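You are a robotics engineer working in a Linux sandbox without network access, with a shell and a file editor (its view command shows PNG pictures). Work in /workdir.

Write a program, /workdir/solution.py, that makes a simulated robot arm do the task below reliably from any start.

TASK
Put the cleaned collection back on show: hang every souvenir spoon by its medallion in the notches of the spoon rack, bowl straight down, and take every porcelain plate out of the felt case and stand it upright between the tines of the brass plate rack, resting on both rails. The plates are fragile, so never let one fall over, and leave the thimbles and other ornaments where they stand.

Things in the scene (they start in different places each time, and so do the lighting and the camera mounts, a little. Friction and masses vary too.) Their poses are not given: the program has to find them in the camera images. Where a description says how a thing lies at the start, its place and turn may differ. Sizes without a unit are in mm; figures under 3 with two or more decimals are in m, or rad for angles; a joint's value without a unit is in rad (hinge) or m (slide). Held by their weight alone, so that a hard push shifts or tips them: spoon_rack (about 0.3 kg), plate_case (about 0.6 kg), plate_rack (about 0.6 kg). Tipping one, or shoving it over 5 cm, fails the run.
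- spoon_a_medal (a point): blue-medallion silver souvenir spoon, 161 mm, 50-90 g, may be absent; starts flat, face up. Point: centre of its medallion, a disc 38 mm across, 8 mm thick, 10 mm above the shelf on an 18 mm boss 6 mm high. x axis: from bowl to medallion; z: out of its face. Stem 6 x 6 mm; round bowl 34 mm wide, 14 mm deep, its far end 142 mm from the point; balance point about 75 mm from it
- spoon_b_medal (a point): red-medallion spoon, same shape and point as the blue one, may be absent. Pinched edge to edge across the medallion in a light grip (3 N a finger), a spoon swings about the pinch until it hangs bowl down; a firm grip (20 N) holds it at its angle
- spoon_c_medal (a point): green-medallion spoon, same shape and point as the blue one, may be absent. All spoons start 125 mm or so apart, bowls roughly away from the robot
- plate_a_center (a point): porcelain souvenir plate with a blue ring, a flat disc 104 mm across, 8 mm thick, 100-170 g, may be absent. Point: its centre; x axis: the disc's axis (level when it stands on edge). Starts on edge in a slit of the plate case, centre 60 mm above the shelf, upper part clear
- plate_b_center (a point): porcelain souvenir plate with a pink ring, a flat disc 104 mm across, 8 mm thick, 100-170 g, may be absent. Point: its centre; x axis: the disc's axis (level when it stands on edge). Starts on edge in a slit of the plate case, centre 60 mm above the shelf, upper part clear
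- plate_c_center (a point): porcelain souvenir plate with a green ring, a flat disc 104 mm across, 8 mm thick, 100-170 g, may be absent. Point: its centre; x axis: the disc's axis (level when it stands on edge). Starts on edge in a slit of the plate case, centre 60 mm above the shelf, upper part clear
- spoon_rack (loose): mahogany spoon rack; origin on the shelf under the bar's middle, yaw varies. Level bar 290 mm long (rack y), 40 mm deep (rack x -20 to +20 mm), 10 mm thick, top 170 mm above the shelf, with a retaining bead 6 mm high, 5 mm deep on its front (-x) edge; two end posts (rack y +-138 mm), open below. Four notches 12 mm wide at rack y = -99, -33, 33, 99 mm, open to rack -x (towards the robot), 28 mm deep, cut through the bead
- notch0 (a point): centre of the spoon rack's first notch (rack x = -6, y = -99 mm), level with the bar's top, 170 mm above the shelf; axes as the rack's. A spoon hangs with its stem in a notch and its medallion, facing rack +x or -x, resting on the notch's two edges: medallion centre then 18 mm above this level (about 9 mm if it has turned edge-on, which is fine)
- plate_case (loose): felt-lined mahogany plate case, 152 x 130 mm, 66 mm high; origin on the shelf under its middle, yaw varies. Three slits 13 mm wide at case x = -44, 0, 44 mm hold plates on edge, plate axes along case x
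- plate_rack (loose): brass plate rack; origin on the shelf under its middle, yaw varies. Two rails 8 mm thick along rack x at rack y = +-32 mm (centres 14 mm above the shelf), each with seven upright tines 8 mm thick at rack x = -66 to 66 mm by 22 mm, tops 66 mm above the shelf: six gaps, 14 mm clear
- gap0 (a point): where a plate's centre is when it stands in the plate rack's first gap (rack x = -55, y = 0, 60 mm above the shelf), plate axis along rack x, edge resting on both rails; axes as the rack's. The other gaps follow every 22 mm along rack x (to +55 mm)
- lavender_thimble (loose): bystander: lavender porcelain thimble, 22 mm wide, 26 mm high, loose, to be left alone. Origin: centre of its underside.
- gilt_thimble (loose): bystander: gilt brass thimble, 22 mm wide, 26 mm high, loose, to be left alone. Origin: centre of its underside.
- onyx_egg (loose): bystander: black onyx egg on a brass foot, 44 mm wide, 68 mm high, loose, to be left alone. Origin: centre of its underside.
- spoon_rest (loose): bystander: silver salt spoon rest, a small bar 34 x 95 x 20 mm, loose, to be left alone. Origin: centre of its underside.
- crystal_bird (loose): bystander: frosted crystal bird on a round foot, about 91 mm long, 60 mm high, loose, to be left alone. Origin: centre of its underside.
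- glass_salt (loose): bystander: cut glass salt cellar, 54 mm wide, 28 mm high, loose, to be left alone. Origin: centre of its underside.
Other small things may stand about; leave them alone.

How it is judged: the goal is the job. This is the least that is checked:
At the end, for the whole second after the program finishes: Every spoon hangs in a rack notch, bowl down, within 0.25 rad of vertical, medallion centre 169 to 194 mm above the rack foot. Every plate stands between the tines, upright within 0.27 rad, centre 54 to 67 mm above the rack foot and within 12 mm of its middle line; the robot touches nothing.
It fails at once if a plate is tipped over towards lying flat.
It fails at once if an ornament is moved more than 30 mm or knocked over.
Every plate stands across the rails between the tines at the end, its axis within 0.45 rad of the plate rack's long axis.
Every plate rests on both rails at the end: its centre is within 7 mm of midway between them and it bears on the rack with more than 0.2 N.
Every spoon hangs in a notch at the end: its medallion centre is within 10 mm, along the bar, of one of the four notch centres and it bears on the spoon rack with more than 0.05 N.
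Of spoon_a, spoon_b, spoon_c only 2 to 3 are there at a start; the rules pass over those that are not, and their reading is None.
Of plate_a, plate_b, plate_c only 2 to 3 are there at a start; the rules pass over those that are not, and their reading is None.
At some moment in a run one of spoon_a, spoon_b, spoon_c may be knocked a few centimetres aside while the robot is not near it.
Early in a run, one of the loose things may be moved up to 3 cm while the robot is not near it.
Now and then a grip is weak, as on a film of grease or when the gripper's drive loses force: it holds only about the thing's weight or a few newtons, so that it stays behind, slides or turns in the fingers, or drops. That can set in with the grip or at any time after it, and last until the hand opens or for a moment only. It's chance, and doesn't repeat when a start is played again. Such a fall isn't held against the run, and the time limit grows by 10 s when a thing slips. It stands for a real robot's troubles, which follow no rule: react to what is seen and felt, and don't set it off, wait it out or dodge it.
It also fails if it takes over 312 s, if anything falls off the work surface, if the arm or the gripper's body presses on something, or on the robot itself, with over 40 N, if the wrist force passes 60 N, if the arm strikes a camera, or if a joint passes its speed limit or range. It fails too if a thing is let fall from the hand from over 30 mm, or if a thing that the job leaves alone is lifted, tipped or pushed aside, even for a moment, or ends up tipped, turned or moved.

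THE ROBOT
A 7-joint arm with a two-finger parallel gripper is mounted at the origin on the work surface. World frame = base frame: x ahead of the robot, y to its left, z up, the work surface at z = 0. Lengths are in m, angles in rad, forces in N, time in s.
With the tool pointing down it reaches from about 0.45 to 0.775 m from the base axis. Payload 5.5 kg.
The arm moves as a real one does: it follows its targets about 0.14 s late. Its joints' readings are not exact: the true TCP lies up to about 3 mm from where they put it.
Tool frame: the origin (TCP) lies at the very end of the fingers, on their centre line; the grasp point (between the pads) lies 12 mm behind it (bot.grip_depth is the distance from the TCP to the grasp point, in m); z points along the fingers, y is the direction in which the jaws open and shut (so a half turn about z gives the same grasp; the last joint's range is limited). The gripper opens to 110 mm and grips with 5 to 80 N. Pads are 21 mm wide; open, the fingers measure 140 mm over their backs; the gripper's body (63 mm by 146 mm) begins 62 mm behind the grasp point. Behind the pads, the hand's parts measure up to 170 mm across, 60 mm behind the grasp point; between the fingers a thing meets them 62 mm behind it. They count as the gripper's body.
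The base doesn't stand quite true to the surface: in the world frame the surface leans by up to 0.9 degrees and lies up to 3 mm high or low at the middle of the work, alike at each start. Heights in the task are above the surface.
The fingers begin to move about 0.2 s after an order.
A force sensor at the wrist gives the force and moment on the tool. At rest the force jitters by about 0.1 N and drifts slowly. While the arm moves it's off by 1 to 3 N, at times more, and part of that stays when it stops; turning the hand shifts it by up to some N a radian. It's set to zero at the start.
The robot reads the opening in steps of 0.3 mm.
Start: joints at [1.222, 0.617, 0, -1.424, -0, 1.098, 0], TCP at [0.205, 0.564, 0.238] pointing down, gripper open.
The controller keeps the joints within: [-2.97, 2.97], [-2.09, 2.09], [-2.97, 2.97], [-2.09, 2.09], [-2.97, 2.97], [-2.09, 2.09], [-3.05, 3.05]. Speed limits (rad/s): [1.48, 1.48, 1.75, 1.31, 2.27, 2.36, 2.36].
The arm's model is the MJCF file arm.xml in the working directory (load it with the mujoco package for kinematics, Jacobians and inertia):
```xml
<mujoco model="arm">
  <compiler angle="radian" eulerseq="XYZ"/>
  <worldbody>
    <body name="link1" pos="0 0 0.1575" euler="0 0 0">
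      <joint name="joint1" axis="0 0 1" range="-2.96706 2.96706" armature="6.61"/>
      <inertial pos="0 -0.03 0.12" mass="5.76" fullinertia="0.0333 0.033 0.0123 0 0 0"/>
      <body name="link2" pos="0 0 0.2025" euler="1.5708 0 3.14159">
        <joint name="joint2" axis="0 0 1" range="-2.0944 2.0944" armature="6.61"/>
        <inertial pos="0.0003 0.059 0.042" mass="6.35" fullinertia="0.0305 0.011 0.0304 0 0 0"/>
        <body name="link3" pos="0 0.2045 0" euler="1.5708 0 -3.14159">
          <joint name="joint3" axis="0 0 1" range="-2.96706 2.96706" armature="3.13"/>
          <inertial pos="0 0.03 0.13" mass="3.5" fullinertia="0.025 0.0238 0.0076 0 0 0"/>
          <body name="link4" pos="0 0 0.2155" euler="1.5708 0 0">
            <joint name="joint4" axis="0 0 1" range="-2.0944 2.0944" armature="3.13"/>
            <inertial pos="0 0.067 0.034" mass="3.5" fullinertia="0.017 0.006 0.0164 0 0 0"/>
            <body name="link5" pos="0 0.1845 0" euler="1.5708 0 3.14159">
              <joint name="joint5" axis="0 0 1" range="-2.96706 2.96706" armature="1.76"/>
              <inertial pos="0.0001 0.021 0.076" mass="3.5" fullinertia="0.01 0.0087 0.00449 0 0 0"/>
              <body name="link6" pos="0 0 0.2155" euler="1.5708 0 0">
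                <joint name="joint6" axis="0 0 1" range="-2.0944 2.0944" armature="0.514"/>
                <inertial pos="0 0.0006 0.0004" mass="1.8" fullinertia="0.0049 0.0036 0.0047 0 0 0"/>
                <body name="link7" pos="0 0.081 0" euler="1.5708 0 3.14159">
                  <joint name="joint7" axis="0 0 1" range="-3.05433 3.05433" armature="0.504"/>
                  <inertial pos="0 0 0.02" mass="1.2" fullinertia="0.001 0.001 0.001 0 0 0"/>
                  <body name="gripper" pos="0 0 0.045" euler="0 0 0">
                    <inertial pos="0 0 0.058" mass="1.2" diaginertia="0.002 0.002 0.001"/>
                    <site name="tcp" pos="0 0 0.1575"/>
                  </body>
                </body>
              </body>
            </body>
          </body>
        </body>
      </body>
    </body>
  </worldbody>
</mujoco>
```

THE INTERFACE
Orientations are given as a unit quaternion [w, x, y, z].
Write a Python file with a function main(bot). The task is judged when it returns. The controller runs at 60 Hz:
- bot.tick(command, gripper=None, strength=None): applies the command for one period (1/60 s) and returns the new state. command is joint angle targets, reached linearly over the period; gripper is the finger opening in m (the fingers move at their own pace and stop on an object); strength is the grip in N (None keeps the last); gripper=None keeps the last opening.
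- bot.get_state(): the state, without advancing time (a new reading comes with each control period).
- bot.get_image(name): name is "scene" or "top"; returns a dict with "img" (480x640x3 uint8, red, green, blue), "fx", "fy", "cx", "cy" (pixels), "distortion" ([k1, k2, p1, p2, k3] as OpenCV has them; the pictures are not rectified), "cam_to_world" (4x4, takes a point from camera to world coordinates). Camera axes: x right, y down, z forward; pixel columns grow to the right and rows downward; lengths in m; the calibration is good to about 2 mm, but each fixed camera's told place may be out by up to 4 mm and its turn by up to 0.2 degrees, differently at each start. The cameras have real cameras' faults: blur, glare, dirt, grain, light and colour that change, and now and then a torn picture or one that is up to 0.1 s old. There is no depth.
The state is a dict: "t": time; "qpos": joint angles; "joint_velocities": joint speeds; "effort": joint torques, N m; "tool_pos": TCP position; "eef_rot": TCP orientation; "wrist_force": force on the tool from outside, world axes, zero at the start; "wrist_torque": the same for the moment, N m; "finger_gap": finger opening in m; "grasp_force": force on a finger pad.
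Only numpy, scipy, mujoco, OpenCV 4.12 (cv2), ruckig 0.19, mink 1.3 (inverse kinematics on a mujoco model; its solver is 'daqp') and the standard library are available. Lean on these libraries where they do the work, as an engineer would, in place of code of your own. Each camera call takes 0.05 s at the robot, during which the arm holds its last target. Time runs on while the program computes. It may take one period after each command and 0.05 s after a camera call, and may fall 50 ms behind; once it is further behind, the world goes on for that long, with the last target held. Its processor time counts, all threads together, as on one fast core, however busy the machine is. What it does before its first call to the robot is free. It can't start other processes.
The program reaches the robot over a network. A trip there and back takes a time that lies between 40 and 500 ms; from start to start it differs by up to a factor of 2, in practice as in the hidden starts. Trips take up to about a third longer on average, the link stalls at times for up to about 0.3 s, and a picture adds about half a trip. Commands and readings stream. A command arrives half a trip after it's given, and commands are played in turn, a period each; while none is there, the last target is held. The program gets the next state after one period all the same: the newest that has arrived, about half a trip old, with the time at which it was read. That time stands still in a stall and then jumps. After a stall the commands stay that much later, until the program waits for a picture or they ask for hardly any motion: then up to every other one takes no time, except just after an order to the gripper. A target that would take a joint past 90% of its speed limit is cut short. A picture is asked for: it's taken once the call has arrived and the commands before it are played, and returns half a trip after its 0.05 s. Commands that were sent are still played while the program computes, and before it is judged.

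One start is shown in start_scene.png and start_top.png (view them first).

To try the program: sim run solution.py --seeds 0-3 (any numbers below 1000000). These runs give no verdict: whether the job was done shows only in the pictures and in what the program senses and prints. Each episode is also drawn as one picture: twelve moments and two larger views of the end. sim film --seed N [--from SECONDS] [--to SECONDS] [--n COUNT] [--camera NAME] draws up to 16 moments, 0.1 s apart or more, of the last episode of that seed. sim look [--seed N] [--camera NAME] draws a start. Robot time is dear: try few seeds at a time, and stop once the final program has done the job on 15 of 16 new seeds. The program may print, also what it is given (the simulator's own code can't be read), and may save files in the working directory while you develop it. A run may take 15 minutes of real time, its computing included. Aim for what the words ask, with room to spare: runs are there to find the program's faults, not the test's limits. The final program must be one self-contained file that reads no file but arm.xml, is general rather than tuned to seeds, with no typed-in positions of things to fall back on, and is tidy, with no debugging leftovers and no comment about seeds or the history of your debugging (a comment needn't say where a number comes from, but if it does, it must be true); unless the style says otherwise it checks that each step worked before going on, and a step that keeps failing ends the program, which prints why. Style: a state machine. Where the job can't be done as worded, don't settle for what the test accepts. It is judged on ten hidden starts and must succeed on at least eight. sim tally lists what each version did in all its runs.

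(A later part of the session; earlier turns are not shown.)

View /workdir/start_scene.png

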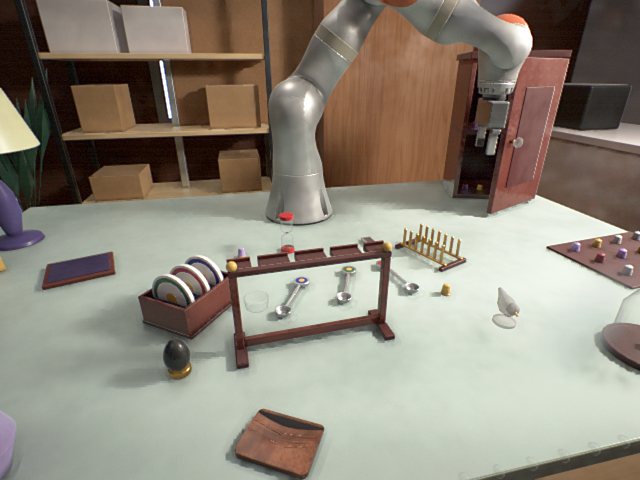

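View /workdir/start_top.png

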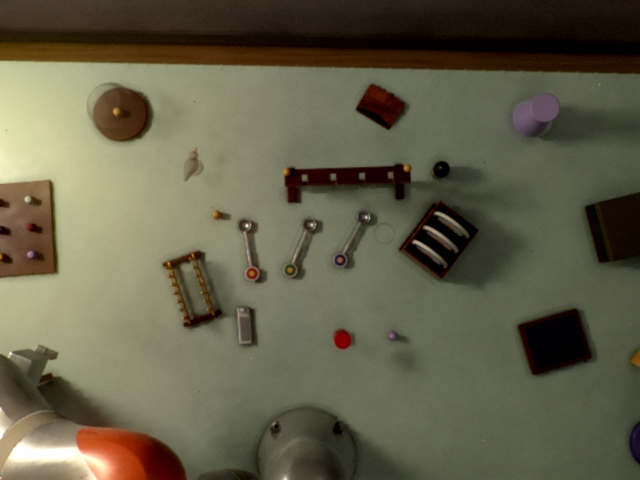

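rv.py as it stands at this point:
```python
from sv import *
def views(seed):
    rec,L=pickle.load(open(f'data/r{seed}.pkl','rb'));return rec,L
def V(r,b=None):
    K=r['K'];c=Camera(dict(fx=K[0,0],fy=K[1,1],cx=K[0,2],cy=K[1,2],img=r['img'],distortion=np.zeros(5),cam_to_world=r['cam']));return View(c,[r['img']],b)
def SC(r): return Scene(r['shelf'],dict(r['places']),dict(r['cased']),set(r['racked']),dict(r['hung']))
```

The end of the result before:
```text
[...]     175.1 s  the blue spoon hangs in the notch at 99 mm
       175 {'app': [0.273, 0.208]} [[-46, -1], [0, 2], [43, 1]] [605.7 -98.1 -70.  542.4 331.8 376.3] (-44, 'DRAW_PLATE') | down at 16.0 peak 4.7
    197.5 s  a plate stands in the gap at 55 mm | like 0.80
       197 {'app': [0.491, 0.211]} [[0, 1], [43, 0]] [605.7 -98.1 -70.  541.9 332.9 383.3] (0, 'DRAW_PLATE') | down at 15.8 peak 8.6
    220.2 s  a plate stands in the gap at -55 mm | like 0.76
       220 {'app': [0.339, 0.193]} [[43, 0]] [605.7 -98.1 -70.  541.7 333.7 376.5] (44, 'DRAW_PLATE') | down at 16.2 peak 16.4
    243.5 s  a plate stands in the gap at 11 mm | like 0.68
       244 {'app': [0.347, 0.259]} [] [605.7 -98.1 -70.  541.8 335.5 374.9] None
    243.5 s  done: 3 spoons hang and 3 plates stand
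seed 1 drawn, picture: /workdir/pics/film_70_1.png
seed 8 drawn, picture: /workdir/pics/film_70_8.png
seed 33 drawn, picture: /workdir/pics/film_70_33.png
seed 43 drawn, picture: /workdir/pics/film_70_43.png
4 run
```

```bash
cd /workdir; export OMP_NUM_THREADS=1 OPENBLAS_NUM_THREADS=1; f=$(sim film --seed 8 --from 78.5 --to 81.3 --n 8 | cut -d' ' -f2); python - $f <<'E'
from rv import *
np.set_printoptions(precision=1)
for s,a,b,k in((8,78.3,81.3,6),(43,76.3,78.6,8),(1,285,291.5,15)):
    rec,L=views(s);print(L[(L[:,0]>a)&(L[:,0]<b)][::k]*[1,1e3,1e3,1e3,1,1,1,1e3,1])
im=cv2.imread(sys.argv[1])
t=[cv2.resize(im[r*225+70:r*225+165,c*300+135:c*300+235],None,fx=4.5,fy=4,interpolation=cv2.INTER_CUBIC) for r in range(2) for c in range(4)]
o=[]
for s,n in((8,2),(43,4)):
    rec,L=views(s);i=[i for i,r in enumerate(rec) if r['st']=='survey'][::2][n];vs=[V(r) for r in rec[i:i+2]];sc=SC(rec[i+2]);sc.find_spoons(vs,set());sc.find_clutter(vs)
    o.append(cv2.resize(overlay(sc,vs[0])[350:650,280:730],None,fx=2,fy=2))
cv2.imwrite('pics/b.png',np.vstack([np.hstack(t[i:i+4]) for i in(0,4)]+[np.hstack(o)]))
E
```

View /workdir/pics/b.png

```text
[[ 78.3 508.8 158.   10.5  -0.6   3.8   0.1  52.1   0. ]
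 [ 78.4 508.8 158.    9.   -0.6   3.9  -0.2  52.1   0. ]
 [ 78.5 508.8 158.    7.6  -1.1   4.3  -0.   52.1   0. ]
 [ 78.6 508.8 158.    6.1  -0.9   3.7  -0.   52.1   0. ]
 [ 78.7 508.8 158.    4.7  -0.5   4.1  -0.4  52.1   0. ]
 [ 78.8 508.7 158.    4.   -0.8   4.1  -0.2  52.1   0. ]
 [ 78.9 508.7 158.    3.8  -0.7   4.   -0.2  52.1   0. ]
 [ 79.  508.8 158.    3.7  -0.8   3.5  -0.1  52.1   0. ]
 [ 79.1 508.8 158.    3.7  -0.7   3.9  -0.1  51.5   0. ]
 [ 79.2 508.8 158.    3.7  -0.7   3.8  -0.3  37.8   5. ]
 [ 79.3 508.8 158.    3.7  -0.7   3.7  -0.1  37.8   5. ]
 [ 79.4 508.8 158.    3.7  -0.7   3.9  -0.1  37.8   2.6]
 [ 79.5 508.8 158.    3.7  -0.8   4.   -0.1  37.8   2.3]
 [ 79.6 508.7 158.    4.   -0.8   4.1  -0.7  37.8   2.3]
 [ 79.7 508.7 158.    4.9  -1.    3.9  -0.1  37.8   2.3]
 [ 79.8 508.8 158.    5.5  -1.    3.8  -0.4  37.8   2.3]
 [ 79.9 508.8 158.    5.7  -0.9   4.   -0.6  37.8   2.3]
 [ 80.  508.7 158.    6.9  -0.5   4.   -1.4  37.8   2.3]
 [ 80.1 508.6 158.   11.4  -0.6   4.5  -1.6  37.8   2.3]
 [ 80.2 508.7 158.   22.3  -1.3   4.   -0.8  10.5   0. ]
 [ 80.3 508.8 158.   34.6  -0.4   4.2  -0.1   1.6   0. ]
 [ 80.4 508.9 158.   49.   -0.5   3.7  -0.6   0.6   0. ]
 [ 80.5 508.9 158.   63.1  -0.5   4.2  -0.4   0.6   0. ]
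 [ 80.6 509.  158.   77.9  -0.6   4.6  -0.5   0.6   0. ]
 [ 80.7 509.  158.   92.8  -1.    4.   -0.2   0.6   0. ]
 [ 80.8 509.  158.  107.7  -0.4   4.   -0.3   0.6   0. ]
 [ 80.9 509.1 158.  122.7  -0.9   3.4  -0.5   0.6   0. ]
 [ 81.  509.1 158.  137.7  -0.4   3.7   0.2   0.6   0. ]
 [ 81.1 509.1 158.  152.7  -1.    4.7  -0.7   0.6   0. ]
 [ 81.2 509.1 158.  166.4  -0.9   4.   -0.1   0.6   0. ]]
[[ 76.3 487.3  -4.9   8.2   0.   -1.5  -0.2  52.1   0. ]
 [ 76.4 487.3  -4.9   6.3   0.   -1.6  -0.1  52.1   0. ]
 [ 76.6 487.3  -4.9   4.2   0.1  -1.3  -0.2  52.1   0. ]
 [ 76.7 487.3  -4.9   3.3  -0.2  -1.2  -0.   52.1   0. ]
 [ 76.8 487.3  -4.9   3.1  -0.2  -1.1  -0.   52.1   0. ]
 [ 77.  487.3  -4.9   3.1  -0.2  -1.2   0.   45.3   0. ]
 [ 77.1 487.3  -4.9   3.1  -0.2  -1.3   0.   37.8   5. ]
 [ 77.2 487.3  -4.9   3.1  -0.1  -1.2   0.2  37.8   5. ]
 [ 77.4 487.3  -4.9   3.1   0.   -1.3  -0.5  37.8   5. ]
 [ 77.5 487.3  -4.9   3.9  -0.1  -1.6  -0.3  37.8   5. ]
 [ 77.6 487.3  -4.9   4.8  -0.3  -1.3  -0.2  37.8   5. ]
 [ 77.8 487.3  -4.9   5.6  -0.2  -1.4  -1.3  37.8   5. ]
 [ 77.9 487.2  -4.9  10.9   0.4  -1.4  -2.2  37.5   5. ]
 [ 78.1 487.3  -4.9  24.1   0.6  -1.3  -0.9   5.3   0. ]
 [ 78.2 487.4  -4.9  40.1   0.3  -1.7  -0.6   0.6   0. ]
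 [ 78.3 487.5  -4.9  62.3   0.7  -0.8  -0.5   0.6   0. ]
 [ 78.4 487.6  -4.9  82.2   1.1  -1.6  -0.1   0.6   0. ]
 [ 78.6 487.6  -4.9 102.2  -0.3  -1.6  -0.3   0.6   0. ]]
[[285.  584.6   8.9 299.9   2.1   0.5   0.7   8.1  12. ]
 [285.3 581.5 129.4 299.7   1.3   1.5  -2.2   8.1  12. ]
 [285.5 551.8 252.9 299.3   3.1   2.8  -1.7   8.1  12. ]
 [285.8 505.9 352.  298.8   0.3   6.   -1.2   8.1  12. ]
 [286.  492.2 374.5 298.7   0.6   3.3  -0.5   8.1  12. ]
 [286.3 491.  376.5 298.1   1.4   2.6   0.2   8.1  12. ]
 [286.5 491.2 376.8 271.6   1.2   2.2   1.2   8.1  12. ]
 [286.8 491.1 376.7 208.4   1.8   2.7  -1.8   8.1  12. ]
 [287.  490.7 376.4 168.5   1.3   2.7  -2.6   8.1  12. ]
 [287.4 490.8 376.5 164.6   1.3   2.4  -0.7   8.1  12. ]
 [287.7 490.9 376.5 162.4   1.4   2.5  -0.4   8.1  12. ]
 [287.9 490.9 376.3 149.6   1.2   2.9  -1.1   8.1  12. ]
 [288.2 490.8 376.  136.9   1.5   2.7  -2.2   8.1  12. ]
 [288.4 490.9 376.  134.6   1.1   2.4  -0.7   8.1  12. ]
 [288.7 490.9 376.1 132.    1.2   2.7  -0.5   8.1  12. ]
 [288.9 490.9 376.1 127.3   1.6   2.5  -0.7   8.1  12. ]
 [289.2 490.9 376.1 122.3   1.3   2.2  -1.1   8.1  12. ]
 [289.4 490.8 376.1 118.    1.4   2.3  -1.2   8.1  12. ]
 [289.7 490.9 376.2 116.7   1.2   2.4  -0.4   8.1  12. ]
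 [289.9 490.8 376.2 108.2   1.3   2.7  -0.7   8.1  12. ]
 [290.2 490.8 376.3  98.4   1.6   2.1  -0.6   8.1  12. ]
 [290.4 490.8 376.4  88.3   1.2   2.1  -0.8   8.1  12. ]
 [290.7 491.  376.3  84.2   1.4  -0.6  12.8   8.1  12. ]
 [290.9 490.9 376.3  85.3   1.4   2.3  -0.8   8.1  12. ]
 [291.2 490.9 376.3  85.4   1.    2.5  -0.9   8.1  12. ]
 [291.4 490.9 376.3  85.5   1.1   2.4   0.3  23.9   0. ]]
Traceback (most recent call last):
  File "<stdin>", line 9, in <module>
  File "<string>", line 271, in find_spoons
  File "<string>", line 200, in standing
  File "<string>", line 200, in <genexpr>
  File "<string>", line 192, in model
AttributeError: 'set' object has no attribute 'values'
```

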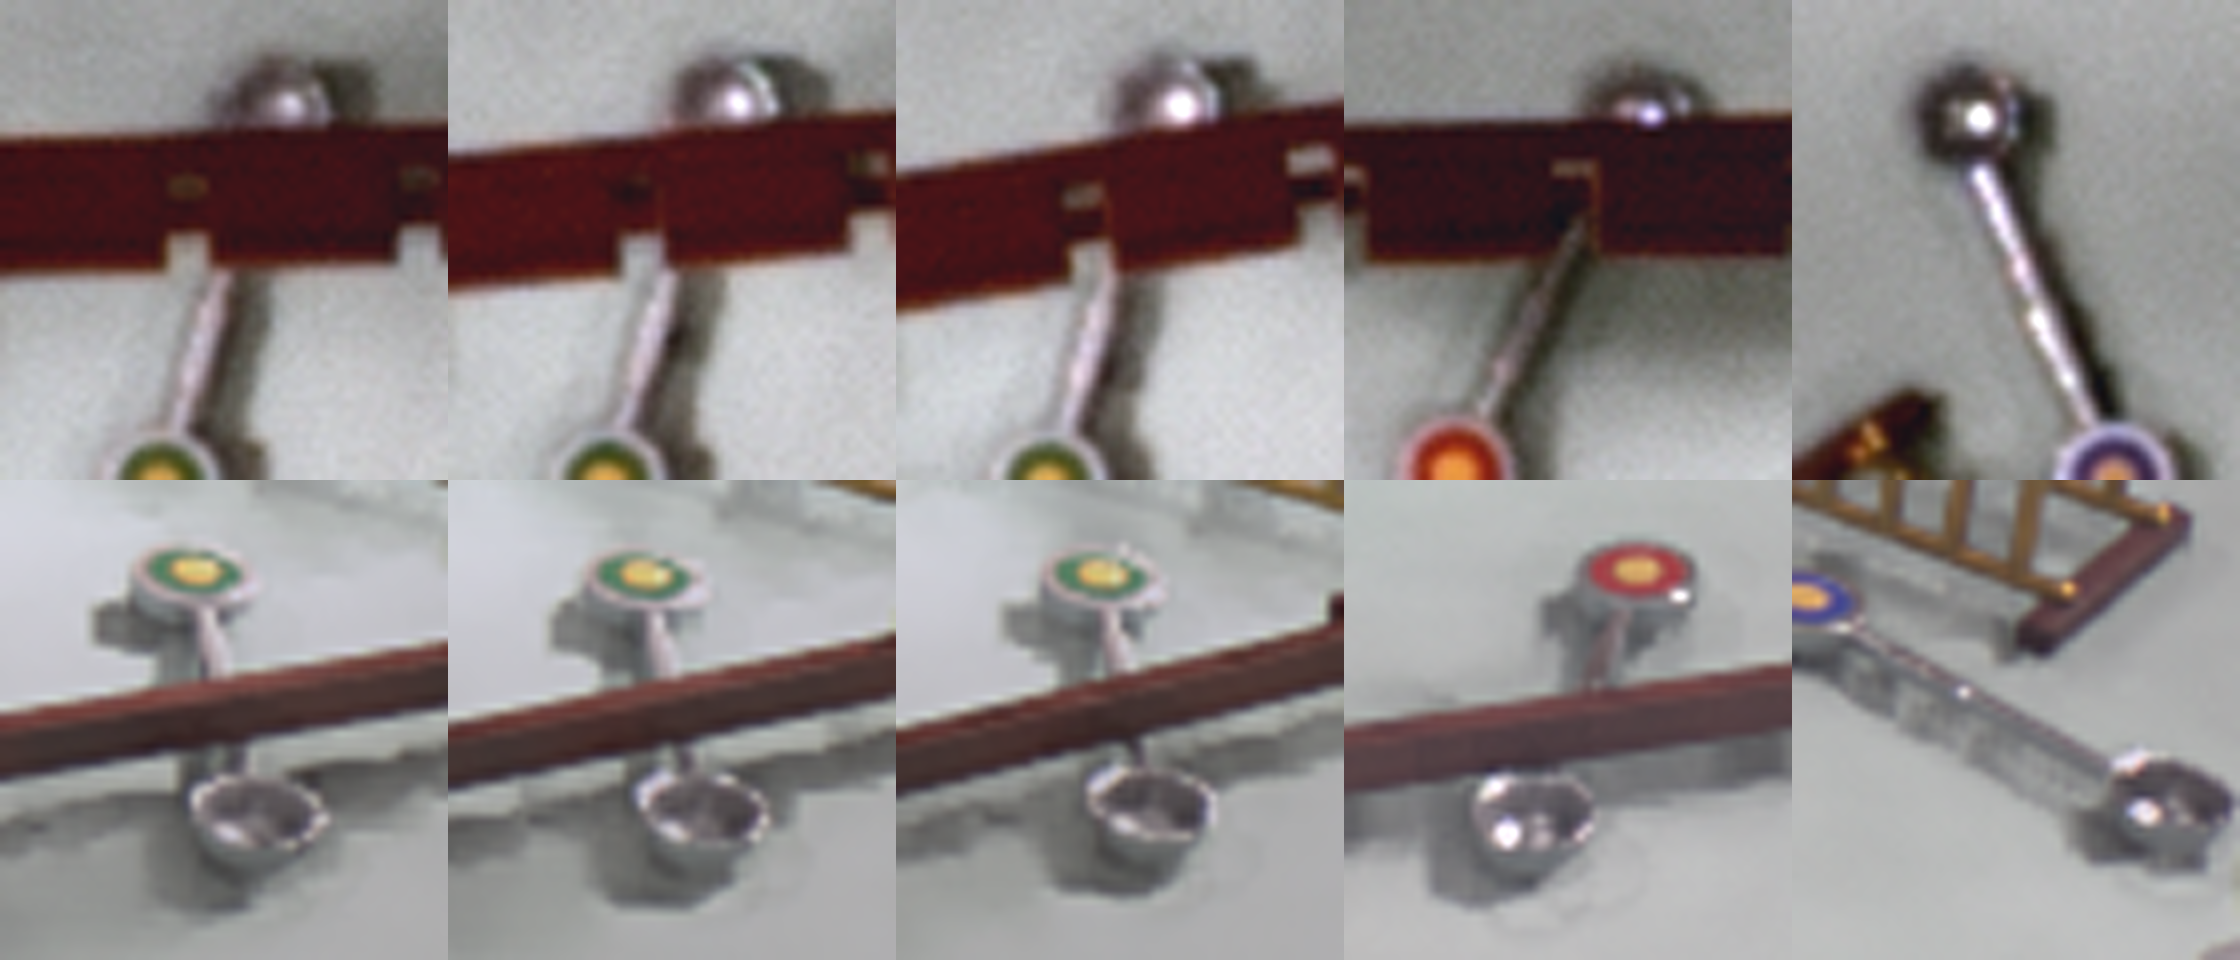

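```bash
cd /workdir; export OMP_NUM_THREADS=1 OPENBLAS_NUM_THREADS=1; rm pics/b.png; sed -i "s/dict(r\['places'\]),/dict(r['places']),None,/" rv.py; f=$(sim film --seed 43 --from 77.2 --to 78.6 --n 8 | cut -d' ' -f2); python - $f <<'E'
from rv import *
np.set_printoptions(precision=1)
for s,a,b,k in((8,94,95.4,5),(8,108,109.9,6)):
    rec,L=views(s);print(L[(L[:,0]>a)&(L[:,0]<b)][::k]*[1,1e3,1e3,1e3,1,1,1,1e3,1])
for s in (2,4,5,8,23,33,43,1):
    rec,L=views(s);g=L[:,8];w=(g>.3)&(np.min([abs(g-x) for x in(5,12,20)],0)>.8);w=np.convolve(w,np.ones(8),'same')>7;print(s,'weak',L[1:][w[1:]&~w[:-1]][:,[0,8]].round(1).tolist())
im=cv2.imread(sys.argv[1])
t=[cv2.resize(im[r*225+70:r*225+165,c*300+105:c*300+205],None,fx=4.5,fy=4,interpolation=cv2.INTER_CUBIC) for r in range(2) for c in range(4)]
o=[]
for s,n in((8,2),(8,3),(8,4),(43,2),(43,3),(43,4)):
    rec,L=views(s);i=[i for i,r in enumerate(rec) if r['st']=='survey'][::2][n];vs=[V(r) for r in rec[i:i+2]];sc=SC(rec[i+2]);sc.find_spoons(vs,set());sc.find_clutter(vs)
    print(s,n,[to_local(sc.frame('spoon rack'),to_world(x.frame,(.125,0,0)))[:2]*1e3 for x in sc.spoons])
    o.append(cv2.resize(overlay(sc,vs[0])[350:650,280:730],None,fx=2,fy=2))
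cv2.imwrite('pics/b.png',np.vstack([np.hstack(t[i:i+4]) for i in(0,4)]+[np.hstack([o[0],o[-1]])]))
E
```

View /workdir/pics/b.png

```text
[[ 94.  508.8 158.    3.7  -0.8   4.1   0.   49.    0. ]
 [ 94.1 508.8 157.9   3.7  -0.6   4.    0.1  37.8   5. ]
 [ 94.2 508.8 158.    3.7  -0.7   4.    0.   37.8   5. ]
 [ 94.2 508.8 157.9   3.7  -0.6   3.9   0.1  37.8   3.7]
 [ 94.3 508.8 158.    3.7  -0.6   4.    0.1  37.8   1.7]
 [ 94.4 508.8 158.    3.7  -0.5   4.2   0.   37.8   1.7]
 [ 94.5 508.8 157.9   3.9  -0.7   4.   -0.7  37.8   1.7]
 [ 94.6 508.8 157.9   4.7  -0.7   4.2  -0.   37.8   1.7]
 [ 94.7 508.8 157.9   5.4  -0.5   4.1   0.1  37.8   1.7]
 [ 94.8 508.8 157.9   5.6  -0.5   4.   -0.3  37.8   1.7]
 [ 94.8 508.7 157.9   6.4  -0.6   3.9  -1.   37.8   1.7]
 [ 94.9 508.7 157.9   8.9  -1.1   3.   -1.7  37.8   1.7]
 [ 95.  508.7 157.9  15.7  -1.1   4.2  -1.2  36.    0. ]
 [ 95.1 508.8 157.9  25.5  -0.6   3.8  -0.9   6.5   0. ]
 [ 95.2 508.9 158.   37.   -0.5   4.2  -0.8   1.2   0. ]
 [ 95.2 508.9 158.   48.    0.2   3.7  -0.5   0.6   0. ]
 [ 95.3 509.  158.   61.6   0.1   4.2   0.1   0.6   0. ]]
[[108.  508.5 157.1   4.9  -0.7   3.9  -0.2  52.1   0. ]
 [108.1 508.5 157.1   4.   -0.9   3.8  -0.3  52.1   0. ]
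 [108.2 508.5 157.1   3.8  -0.9   3.7   0.   52.1   0. ]
 [108.3 508.5 157.1   3.7  -0.9   3.7   0.1  52.1   0. ]
 [108.4 508.5 157.1   3.7  -0.9   3.7   0.1  49.    0. ]
 [108.5 508.5 157.1   3.7  -0.9   3.9   0.2  37.8   5. ]
 [108.6 508.5 157.1   3.7  -0.9   3.6   0.2  37.8   5. ]
 [108.7 508.5 157.1   3.7  -0.7   3.6   0.2  37.8   5. ]
 [108.8 508.5 157.1   3.7  -0.7   3.6   0.1  37.8   5. ]
 [108.9 508.5 157.1   3.9  -0.9   3.8  -0.3  37.8   5. ]
 [109.  508.5 157.1   4.9  -0.5   3.7   0.2  37.8   5. ]
 [109.  508.5 157.1   4.9  -0.5   3.7   0.2  37.8   5. ]
 [109.2 508.5 157.1   5.6  -0.6   3.7  -0.5  37.8   5. ]
 [109.3 508.5 157.1   6.   -0.8   4.   -1.   37.8   5. ]
 [109.4 508.4 157.1   8.9  -0.6   4.6  -1.7  37.8   5. ]
 [109.5 508.4 157.1  15.7  -1.    4.3  -1.5  37.8   5. ]
 [109.6 508.5 157.1  28.8  -0.7   3.6  -0.8  37.8   5. ]
 [109.7 508.6 157.1  43.1  -1.    4.1  -1.1  37.8   5. ]
 [109.8 508.7 157.2  56.6  -1.1   4.7  -0.5  37.8   5. ]]
2 weak []
4 weak []
5 weak []
8 weak [[79.4000015258789, 2.5], [94.30000305175781, 1.7999999523162842]]
23 weak []
33 weak []
43 weak []
1 weak []
8 2 [array([-117.3, -243.5]), array([-126.6, -327.5]), array([-16.3,  16.6])]
Traceback (most recent call last):
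  File "<stdin>", line 13, in <module>
  File "/workdir/sv.py", line 8, in overlay
    cv2.drawContours(im,cv2.findContours(v.camera.draw(m,np.zeros(2),(640,480),2),1,1)[0],-1,(0,255,255))
                                         ~~~~~~~~~~~~~^^^^^^^^^^^^^^^^^^^^^^^^^^^
  File "<string>", line 27, in draw
TypeError: 'method' object is not iterable
```

```text
The path /workdir/pics/b.png does not exist. Please provide a valid path.
```

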